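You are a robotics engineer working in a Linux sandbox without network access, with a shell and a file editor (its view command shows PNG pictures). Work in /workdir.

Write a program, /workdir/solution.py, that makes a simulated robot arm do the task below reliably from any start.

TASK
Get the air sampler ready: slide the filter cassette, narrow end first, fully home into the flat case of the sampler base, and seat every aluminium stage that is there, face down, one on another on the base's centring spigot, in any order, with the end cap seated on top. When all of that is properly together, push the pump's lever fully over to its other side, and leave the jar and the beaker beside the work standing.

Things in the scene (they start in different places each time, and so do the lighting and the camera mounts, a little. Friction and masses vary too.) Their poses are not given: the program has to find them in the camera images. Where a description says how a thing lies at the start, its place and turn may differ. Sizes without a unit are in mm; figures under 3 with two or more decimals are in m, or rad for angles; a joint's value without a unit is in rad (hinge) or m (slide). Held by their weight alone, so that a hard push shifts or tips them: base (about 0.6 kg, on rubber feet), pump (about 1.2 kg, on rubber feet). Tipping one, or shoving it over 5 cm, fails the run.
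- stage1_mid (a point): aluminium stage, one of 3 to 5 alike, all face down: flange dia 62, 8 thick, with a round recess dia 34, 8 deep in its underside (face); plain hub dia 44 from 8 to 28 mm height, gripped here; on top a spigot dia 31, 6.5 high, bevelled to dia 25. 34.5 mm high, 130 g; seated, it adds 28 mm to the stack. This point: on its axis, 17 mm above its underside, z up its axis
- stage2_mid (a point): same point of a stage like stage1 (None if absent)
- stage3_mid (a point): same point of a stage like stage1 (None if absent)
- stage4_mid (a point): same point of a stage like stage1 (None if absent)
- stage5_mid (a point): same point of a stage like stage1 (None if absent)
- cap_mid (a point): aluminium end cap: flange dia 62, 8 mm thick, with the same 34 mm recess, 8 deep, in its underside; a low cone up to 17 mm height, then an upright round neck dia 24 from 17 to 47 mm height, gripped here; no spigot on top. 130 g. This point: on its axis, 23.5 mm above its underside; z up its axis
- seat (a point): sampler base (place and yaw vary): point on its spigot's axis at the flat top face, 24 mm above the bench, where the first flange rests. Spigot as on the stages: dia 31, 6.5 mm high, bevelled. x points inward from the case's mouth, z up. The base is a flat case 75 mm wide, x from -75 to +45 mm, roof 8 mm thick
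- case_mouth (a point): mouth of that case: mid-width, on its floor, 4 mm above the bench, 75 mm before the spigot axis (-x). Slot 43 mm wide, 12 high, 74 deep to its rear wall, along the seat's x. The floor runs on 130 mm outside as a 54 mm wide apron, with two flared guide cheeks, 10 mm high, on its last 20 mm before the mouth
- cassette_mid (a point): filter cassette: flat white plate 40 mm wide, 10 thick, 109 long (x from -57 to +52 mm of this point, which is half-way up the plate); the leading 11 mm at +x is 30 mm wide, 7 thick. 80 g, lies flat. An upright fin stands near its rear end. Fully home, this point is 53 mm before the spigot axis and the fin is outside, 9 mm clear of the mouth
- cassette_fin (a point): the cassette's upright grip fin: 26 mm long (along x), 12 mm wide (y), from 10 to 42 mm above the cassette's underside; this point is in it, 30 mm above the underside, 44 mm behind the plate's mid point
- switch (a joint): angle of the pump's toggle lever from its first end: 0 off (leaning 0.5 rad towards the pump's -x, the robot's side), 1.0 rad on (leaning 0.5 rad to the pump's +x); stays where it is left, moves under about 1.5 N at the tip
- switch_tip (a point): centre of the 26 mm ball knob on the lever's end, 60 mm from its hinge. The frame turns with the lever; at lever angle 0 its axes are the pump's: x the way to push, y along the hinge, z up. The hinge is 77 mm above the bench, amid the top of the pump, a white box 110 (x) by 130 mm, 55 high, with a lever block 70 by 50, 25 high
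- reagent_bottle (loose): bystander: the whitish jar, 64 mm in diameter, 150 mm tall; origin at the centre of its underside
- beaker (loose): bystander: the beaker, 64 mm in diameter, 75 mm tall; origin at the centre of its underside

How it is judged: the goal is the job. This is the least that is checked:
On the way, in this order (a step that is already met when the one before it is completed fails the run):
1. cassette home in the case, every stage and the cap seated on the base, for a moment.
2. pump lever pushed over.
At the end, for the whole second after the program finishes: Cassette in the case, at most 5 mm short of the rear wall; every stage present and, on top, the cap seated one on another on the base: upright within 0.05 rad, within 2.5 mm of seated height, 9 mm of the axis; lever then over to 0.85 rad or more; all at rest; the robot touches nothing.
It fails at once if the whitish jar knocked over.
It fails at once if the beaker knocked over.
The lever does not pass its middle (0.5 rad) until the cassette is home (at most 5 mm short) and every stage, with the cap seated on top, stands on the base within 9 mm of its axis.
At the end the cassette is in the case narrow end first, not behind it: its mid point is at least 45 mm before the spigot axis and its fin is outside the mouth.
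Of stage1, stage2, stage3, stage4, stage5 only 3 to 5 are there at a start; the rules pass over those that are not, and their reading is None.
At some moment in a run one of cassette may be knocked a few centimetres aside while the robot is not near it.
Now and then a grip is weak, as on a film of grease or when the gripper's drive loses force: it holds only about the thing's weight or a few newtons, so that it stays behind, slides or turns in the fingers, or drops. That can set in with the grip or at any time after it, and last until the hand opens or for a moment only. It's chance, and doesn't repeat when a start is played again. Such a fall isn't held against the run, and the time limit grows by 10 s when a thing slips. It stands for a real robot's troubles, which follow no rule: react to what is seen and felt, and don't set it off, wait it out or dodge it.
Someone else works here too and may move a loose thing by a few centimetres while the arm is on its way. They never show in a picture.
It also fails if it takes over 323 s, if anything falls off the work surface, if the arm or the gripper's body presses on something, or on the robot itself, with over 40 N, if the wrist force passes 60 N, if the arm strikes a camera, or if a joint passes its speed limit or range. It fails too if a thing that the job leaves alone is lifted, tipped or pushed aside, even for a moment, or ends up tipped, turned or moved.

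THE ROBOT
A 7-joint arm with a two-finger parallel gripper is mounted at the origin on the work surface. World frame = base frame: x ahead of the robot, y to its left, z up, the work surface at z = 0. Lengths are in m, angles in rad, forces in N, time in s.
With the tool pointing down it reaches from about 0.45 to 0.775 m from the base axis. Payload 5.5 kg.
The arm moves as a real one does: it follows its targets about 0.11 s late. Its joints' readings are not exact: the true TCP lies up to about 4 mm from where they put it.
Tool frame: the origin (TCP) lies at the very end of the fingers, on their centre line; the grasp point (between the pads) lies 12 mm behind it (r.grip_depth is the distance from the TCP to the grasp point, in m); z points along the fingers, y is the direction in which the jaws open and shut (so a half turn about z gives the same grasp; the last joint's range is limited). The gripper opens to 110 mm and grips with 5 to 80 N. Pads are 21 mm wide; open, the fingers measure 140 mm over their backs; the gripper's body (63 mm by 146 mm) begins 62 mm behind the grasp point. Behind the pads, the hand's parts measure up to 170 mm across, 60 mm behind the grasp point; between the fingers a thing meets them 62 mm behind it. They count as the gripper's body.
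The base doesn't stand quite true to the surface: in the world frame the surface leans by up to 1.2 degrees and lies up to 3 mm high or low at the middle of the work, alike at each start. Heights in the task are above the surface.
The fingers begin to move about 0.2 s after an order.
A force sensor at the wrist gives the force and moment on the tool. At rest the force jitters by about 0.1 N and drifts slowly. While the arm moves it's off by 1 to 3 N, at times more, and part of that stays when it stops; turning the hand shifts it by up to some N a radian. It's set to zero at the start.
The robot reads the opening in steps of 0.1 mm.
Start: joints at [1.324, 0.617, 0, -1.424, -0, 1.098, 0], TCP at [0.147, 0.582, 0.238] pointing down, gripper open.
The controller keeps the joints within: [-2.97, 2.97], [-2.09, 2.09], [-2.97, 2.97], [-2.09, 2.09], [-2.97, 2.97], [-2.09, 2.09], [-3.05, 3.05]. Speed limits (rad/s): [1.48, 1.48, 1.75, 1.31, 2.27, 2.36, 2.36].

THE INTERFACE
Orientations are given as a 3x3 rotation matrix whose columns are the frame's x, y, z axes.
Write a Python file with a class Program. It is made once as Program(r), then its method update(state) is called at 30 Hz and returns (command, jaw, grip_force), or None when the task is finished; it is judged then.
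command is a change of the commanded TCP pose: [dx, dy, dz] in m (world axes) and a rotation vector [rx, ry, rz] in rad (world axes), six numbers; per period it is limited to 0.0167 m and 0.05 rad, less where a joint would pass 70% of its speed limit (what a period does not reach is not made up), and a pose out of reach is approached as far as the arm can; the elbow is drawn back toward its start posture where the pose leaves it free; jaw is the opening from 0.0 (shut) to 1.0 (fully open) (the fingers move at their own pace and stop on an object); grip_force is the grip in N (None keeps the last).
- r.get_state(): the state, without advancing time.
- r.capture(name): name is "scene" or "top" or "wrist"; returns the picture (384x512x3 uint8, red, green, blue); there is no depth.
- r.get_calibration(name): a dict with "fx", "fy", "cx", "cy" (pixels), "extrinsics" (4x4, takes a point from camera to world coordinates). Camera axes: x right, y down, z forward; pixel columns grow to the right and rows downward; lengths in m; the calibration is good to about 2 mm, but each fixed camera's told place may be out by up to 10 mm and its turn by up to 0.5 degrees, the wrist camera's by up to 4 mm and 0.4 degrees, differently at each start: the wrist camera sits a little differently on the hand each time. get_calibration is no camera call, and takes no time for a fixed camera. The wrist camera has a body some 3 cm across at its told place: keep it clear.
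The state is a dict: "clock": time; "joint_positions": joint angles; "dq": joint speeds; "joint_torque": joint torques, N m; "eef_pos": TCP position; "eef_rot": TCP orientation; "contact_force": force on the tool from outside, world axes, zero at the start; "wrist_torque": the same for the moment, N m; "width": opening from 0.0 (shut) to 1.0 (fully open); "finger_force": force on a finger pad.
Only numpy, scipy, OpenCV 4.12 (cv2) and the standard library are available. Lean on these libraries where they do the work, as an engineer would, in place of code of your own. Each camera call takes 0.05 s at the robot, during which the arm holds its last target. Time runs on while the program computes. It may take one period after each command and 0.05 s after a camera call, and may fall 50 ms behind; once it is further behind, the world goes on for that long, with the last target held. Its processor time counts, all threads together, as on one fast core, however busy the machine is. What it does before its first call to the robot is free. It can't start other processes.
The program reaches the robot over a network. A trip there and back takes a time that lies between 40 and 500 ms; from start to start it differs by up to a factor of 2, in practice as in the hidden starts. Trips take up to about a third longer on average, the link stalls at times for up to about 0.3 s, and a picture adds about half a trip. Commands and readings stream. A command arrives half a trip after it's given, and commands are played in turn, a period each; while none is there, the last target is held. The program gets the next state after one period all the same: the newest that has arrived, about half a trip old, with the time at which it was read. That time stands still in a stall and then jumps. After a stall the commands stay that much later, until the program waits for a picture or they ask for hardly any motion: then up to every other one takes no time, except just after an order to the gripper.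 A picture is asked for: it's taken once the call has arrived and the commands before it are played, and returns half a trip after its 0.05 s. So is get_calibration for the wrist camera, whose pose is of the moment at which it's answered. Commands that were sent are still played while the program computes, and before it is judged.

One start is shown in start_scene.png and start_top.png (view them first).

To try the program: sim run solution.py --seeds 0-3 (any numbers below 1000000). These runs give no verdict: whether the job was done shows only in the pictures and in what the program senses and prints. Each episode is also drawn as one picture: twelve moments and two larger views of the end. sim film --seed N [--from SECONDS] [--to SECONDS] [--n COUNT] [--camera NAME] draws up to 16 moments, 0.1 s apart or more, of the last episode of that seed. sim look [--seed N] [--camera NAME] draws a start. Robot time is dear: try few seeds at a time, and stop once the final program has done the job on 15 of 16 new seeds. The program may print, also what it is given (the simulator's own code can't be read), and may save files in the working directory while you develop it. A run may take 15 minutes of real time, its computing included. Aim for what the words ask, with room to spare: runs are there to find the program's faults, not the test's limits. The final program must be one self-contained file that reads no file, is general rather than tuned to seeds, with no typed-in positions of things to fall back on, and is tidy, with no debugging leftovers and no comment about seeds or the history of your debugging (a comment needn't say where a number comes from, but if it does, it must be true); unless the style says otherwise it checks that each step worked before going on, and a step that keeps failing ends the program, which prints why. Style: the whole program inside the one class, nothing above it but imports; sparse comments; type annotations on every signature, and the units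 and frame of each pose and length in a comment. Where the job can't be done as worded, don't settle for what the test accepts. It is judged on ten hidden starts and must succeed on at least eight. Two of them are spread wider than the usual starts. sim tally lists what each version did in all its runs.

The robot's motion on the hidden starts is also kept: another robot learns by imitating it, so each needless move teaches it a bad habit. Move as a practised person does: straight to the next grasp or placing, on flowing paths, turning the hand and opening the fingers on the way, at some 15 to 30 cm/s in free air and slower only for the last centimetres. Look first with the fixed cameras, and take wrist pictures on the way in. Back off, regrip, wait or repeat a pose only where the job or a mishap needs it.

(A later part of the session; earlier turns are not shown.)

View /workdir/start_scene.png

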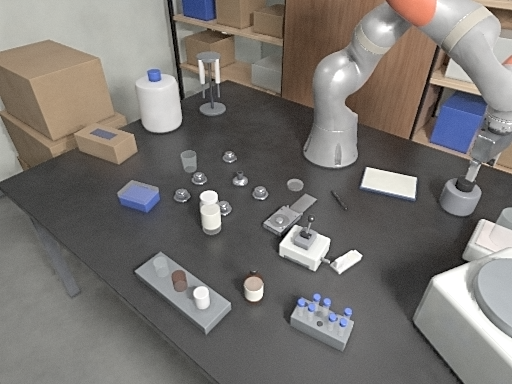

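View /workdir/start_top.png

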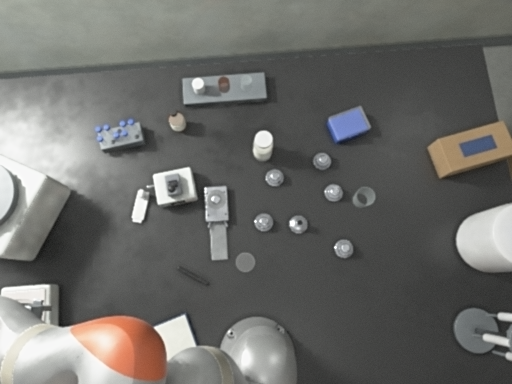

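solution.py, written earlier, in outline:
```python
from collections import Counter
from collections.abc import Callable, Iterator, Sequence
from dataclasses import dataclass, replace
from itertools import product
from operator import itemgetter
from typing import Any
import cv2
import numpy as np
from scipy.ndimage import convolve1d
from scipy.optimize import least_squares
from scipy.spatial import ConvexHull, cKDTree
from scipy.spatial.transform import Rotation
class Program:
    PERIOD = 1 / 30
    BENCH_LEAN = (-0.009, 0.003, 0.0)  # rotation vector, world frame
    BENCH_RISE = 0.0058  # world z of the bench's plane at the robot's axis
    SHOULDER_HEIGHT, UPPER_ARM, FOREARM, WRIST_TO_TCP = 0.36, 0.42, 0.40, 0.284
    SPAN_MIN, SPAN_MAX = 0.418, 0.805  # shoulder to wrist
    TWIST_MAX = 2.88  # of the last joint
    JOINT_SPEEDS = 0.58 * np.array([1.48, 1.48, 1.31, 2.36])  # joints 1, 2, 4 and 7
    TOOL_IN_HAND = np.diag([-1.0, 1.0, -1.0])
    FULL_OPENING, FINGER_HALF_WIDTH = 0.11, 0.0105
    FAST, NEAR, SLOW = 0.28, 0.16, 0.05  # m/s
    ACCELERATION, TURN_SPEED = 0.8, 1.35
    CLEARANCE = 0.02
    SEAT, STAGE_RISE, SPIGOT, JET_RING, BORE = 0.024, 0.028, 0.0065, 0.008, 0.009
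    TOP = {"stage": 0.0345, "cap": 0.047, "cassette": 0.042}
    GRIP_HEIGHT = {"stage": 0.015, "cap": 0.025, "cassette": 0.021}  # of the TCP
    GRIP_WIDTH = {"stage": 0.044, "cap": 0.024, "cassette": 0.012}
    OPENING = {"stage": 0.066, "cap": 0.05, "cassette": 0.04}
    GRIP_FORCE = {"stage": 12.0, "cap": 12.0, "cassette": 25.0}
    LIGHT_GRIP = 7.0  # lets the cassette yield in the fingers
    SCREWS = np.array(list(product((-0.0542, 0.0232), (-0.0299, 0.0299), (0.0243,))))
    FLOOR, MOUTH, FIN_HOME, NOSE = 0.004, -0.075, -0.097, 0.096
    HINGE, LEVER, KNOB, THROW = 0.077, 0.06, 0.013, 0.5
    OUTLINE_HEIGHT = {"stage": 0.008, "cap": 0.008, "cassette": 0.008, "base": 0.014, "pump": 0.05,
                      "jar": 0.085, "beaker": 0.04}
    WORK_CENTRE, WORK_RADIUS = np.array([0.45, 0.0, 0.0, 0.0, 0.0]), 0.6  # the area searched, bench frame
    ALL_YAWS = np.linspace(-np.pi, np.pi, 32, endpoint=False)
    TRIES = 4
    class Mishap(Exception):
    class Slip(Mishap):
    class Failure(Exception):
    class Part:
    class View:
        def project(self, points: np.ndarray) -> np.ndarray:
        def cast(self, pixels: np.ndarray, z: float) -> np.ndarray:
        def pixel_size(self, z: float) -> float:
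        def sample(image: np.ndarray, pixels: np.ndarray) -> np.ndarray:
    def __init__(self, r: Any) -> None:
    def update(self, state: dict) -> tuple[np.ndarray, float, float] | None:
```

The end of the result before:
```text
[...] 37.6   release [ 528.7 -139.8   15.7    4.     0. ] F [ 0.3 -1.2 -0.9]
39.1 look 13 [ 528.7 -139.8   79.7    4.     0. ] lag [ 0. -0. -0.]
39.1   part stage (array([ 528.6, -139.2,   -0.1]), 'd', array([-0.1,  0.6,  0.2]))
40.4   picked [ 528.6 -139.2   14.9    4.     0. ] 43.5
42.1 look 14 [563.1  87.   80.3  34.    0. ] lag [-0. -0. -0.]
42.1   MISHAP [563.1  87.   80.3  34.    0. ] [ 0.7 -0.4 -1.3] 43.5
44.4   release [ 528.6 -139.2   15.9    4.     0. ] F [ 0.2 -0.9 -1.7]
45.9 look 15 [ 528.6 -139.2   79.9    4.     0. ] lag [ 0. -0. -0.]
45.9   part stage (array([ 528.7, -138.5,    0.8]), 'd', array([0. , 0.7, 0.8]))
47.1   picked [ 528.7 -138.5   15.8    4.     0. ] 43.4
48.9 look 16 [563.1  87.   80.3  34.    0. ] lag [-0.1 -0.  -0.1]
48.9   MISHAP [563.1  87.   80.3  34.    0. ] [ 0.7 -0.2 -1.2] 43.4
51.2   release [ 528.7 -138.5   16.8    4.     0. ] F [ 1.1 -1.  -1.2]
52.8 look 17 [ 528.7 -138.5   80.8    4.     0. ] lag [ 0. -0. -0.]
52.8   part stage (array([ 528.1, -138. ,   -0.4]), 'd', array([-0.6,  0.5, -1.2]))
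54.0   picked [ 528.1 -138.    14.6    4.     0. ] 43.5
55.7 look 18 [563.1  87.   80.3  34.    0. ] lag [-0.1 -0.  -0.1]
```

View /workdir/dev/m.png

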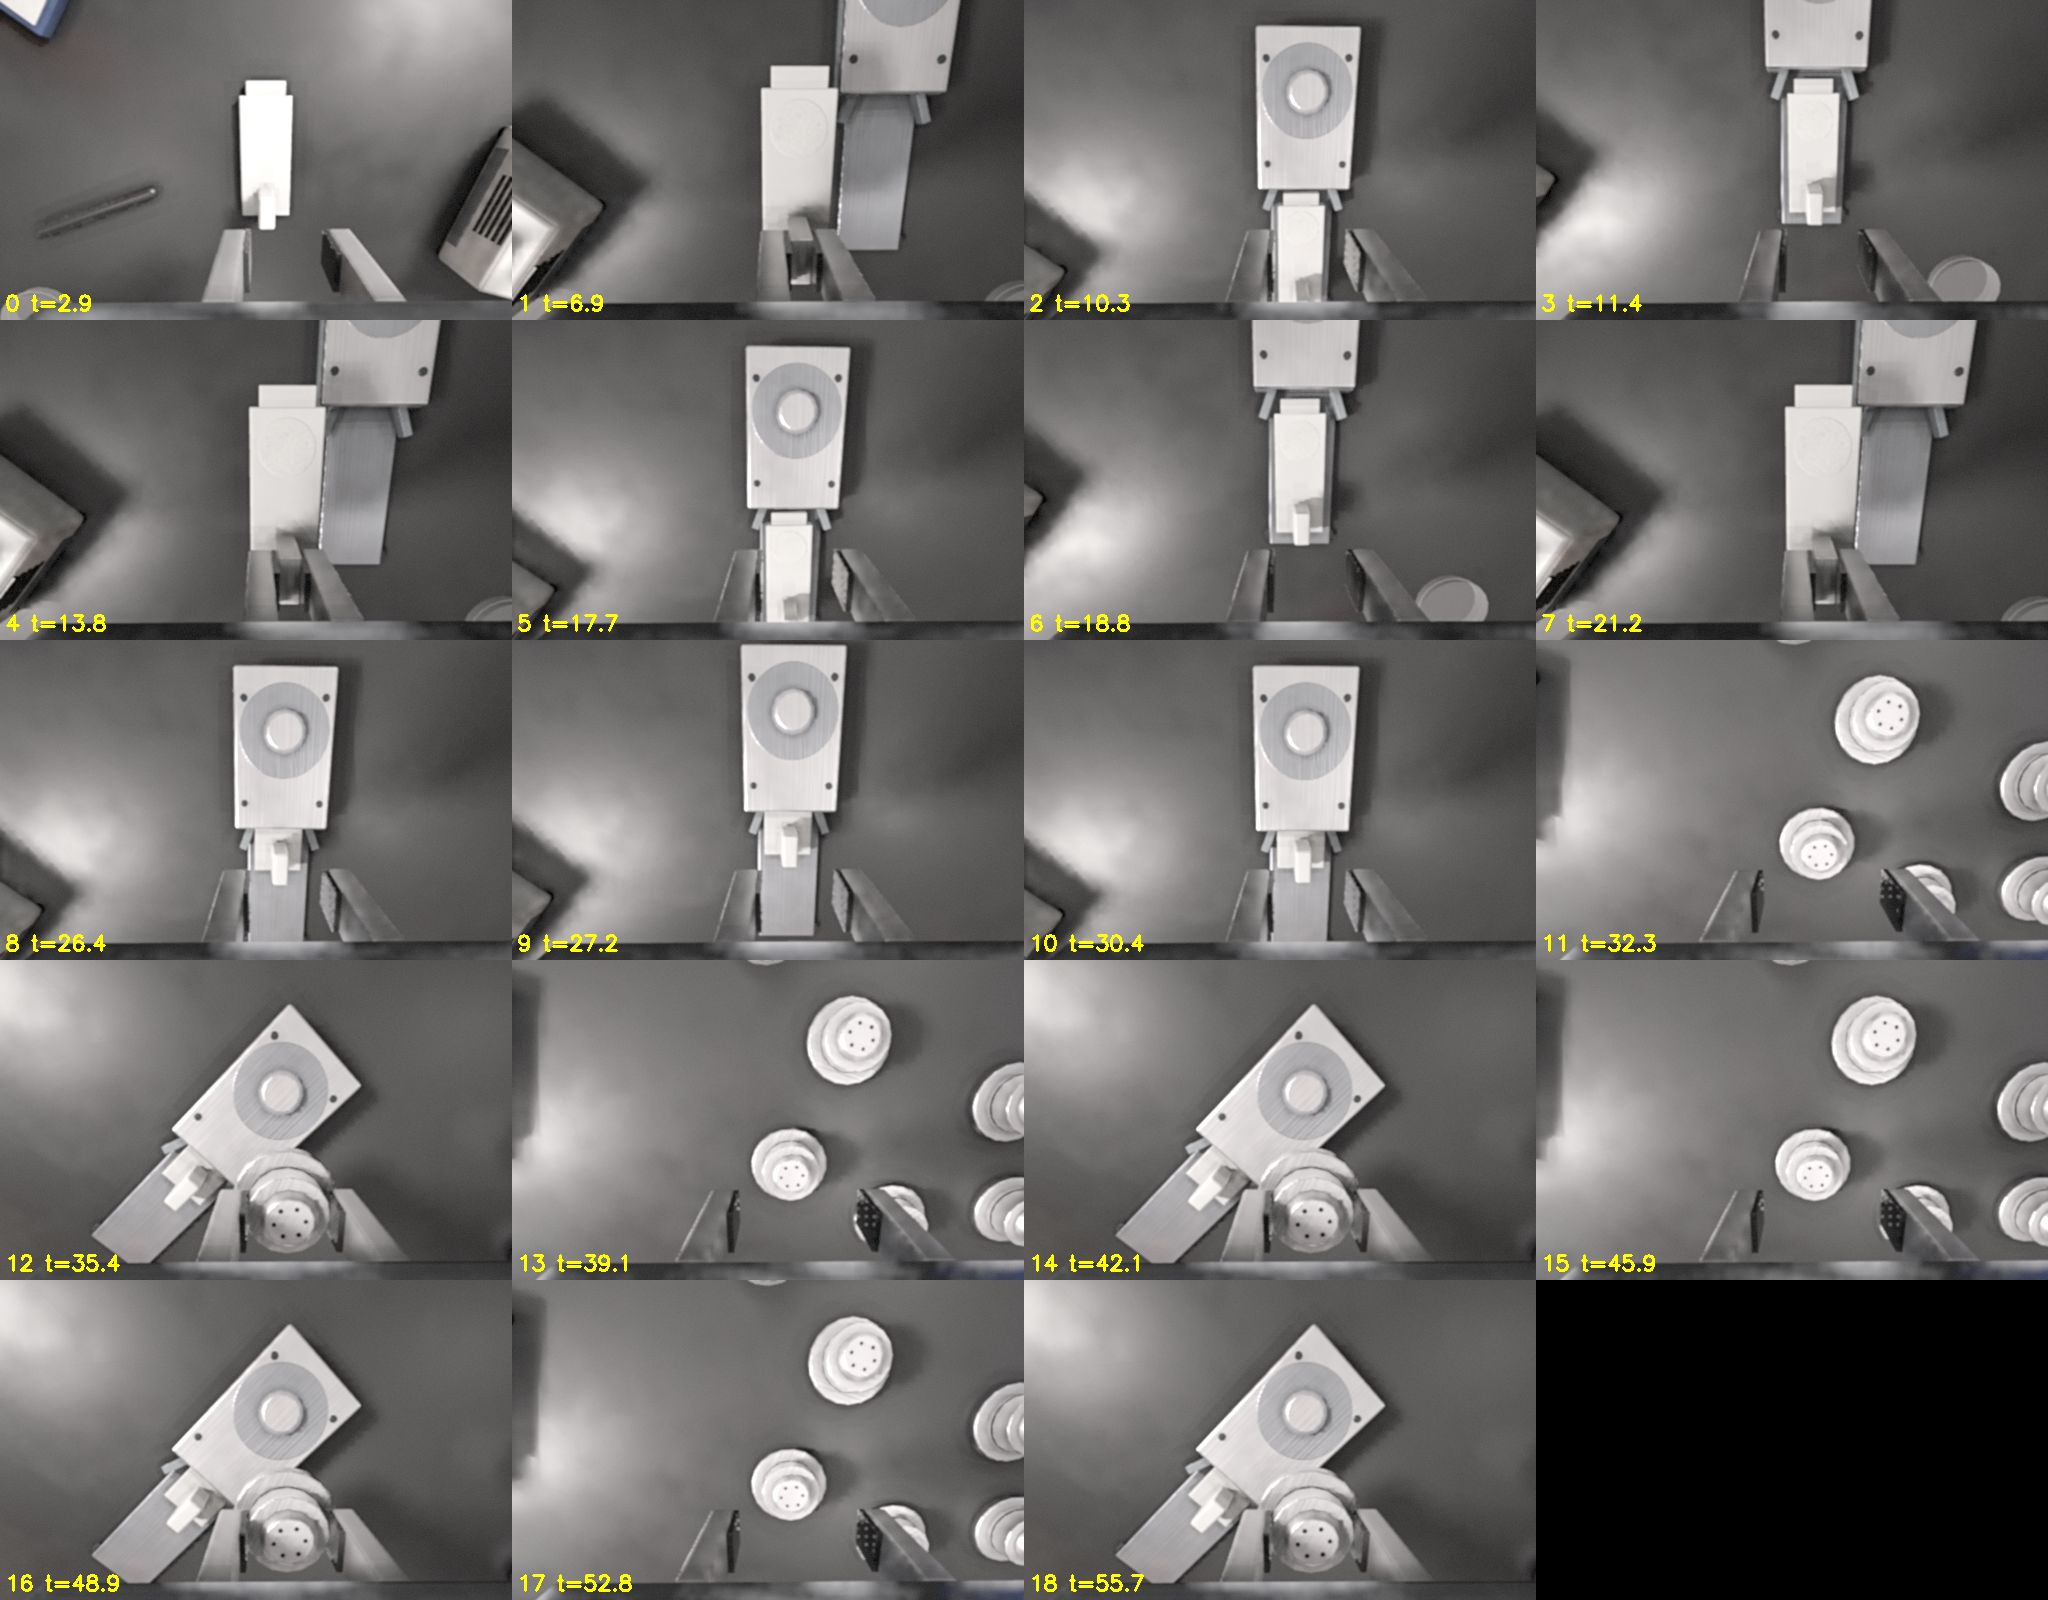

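```bash
cd /workdir; cat > dev/lib.py <<'E'
import pickle,numpy as np,cv2,time,sys,glob
sys.path.insert(0,'/workdir')
np.set_printoptions(suppress=True,linewidth=200,precision=2)
from solution import Program
class R:
    def __init__(s,d): s.d=d
    def get_state(s): return s.d['st']
    def capture(s,n): return s.d[n]
    def get_calibration(s,n): return s.d[n+'_cal']
def prog(k=0): return Program(R(pickle.load(open(f'/workdir/dev/data/start_{k}.pkl','rb'))))
def rec(k): return pickle.load(open(f'/workdir/dev/data/seed_{k}.pkl','rb'))
def view(v): return Program.View(v['rgb'],cv2.cvtColor(v['rgb'].astype('f4'),cv2.COLOR_RGB2GRAY),v['clear'].astype('f4'),v['focal'],v['centre'],v['camera'])
def mm(p): p=np.array(p,float); return np.r_[p[:3]*1e3, np.degrees(p[3:])]
def um(*p): return np.r_[np.array(p[:3])/1e3,np.radians(p[3:])]
def draw(v,pix,box,k=4):
    x,y,w,h=box; im=v.rgb[:,:,::-1].copy(); im[v.clear<.5,0]=0
    im=cv2.resize(im[y:y+h,x:x+w],None,fx=k,fy=k,interpolation=cv2.INTER_CUBIC)
    for P_,c in zip(pix,[(0,0,255),(0,255,0),(255,0,0)]):
        for u in P_: cv2.circle(im,np.int32((u-[x,y]+.5)*k),1,c,-1)
    return im
E
cat > dev/t4.py <<'E'
from lib import *
P=prog();V=rec(0)['views']
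def ol(v,k,p): return v.project(P.transform(p,P.outline(v,P.shapes[k],p)[0]))
v=view(V[0]);p=um(351,277.3,7.7,144,0);q,s=P.fit(v,P.shapes['cassette'],um(351,277.3,0,144,0),(.02,.02,0,.3,0),(5,3,2));print(mm(q),s)
a=draw(v,[ol(v,'cassette',p),ol(v,'cassette',q)],(190,60,160,200))
v=view(V[4]);p=um(611.6,123.5,5.1,-10.7,0);q=um(612.2,120.4,.9,-11,0)
b=draw(v,[np.vstack([ol(v,'base',p),v.project(P.transform(p,P.SCREWS))]),np.vstack([ol(v,'base',q),v.project(P.transform(q,P.SCREWS))])],(300,0,160,200))
v=view(V[12]);sp,st=P.spots(v,1.6)
c=draw(v,[sp],(200,130,160,200))
cv2.imwrite('dev/m.png',np.hstack([a,b,c]))
print(P.stages_in(v,V[12]['hand']-[0,0,.015,0,0],.015))
P=prog(0);P.read_scene();print([(b.kind,mm(b.pose)) for b in P.bystanders])
E
python3 dev/t4.py
```

View /workdir/dev/m.png

```text
[350.51 277.98   0.   144.19   0.  ] 0.29125627489536576
[]
[('jar', array([ 711.52, -105.57,    0.17, -180.52,    0.  ])), ('beaker', array([ 600.29, -400.81,   -0.03,  -45.53,    0.  ])), ('beaker', array([ 835.66,  183.77,   -0.  , -154.62,    0.  ]))]
```

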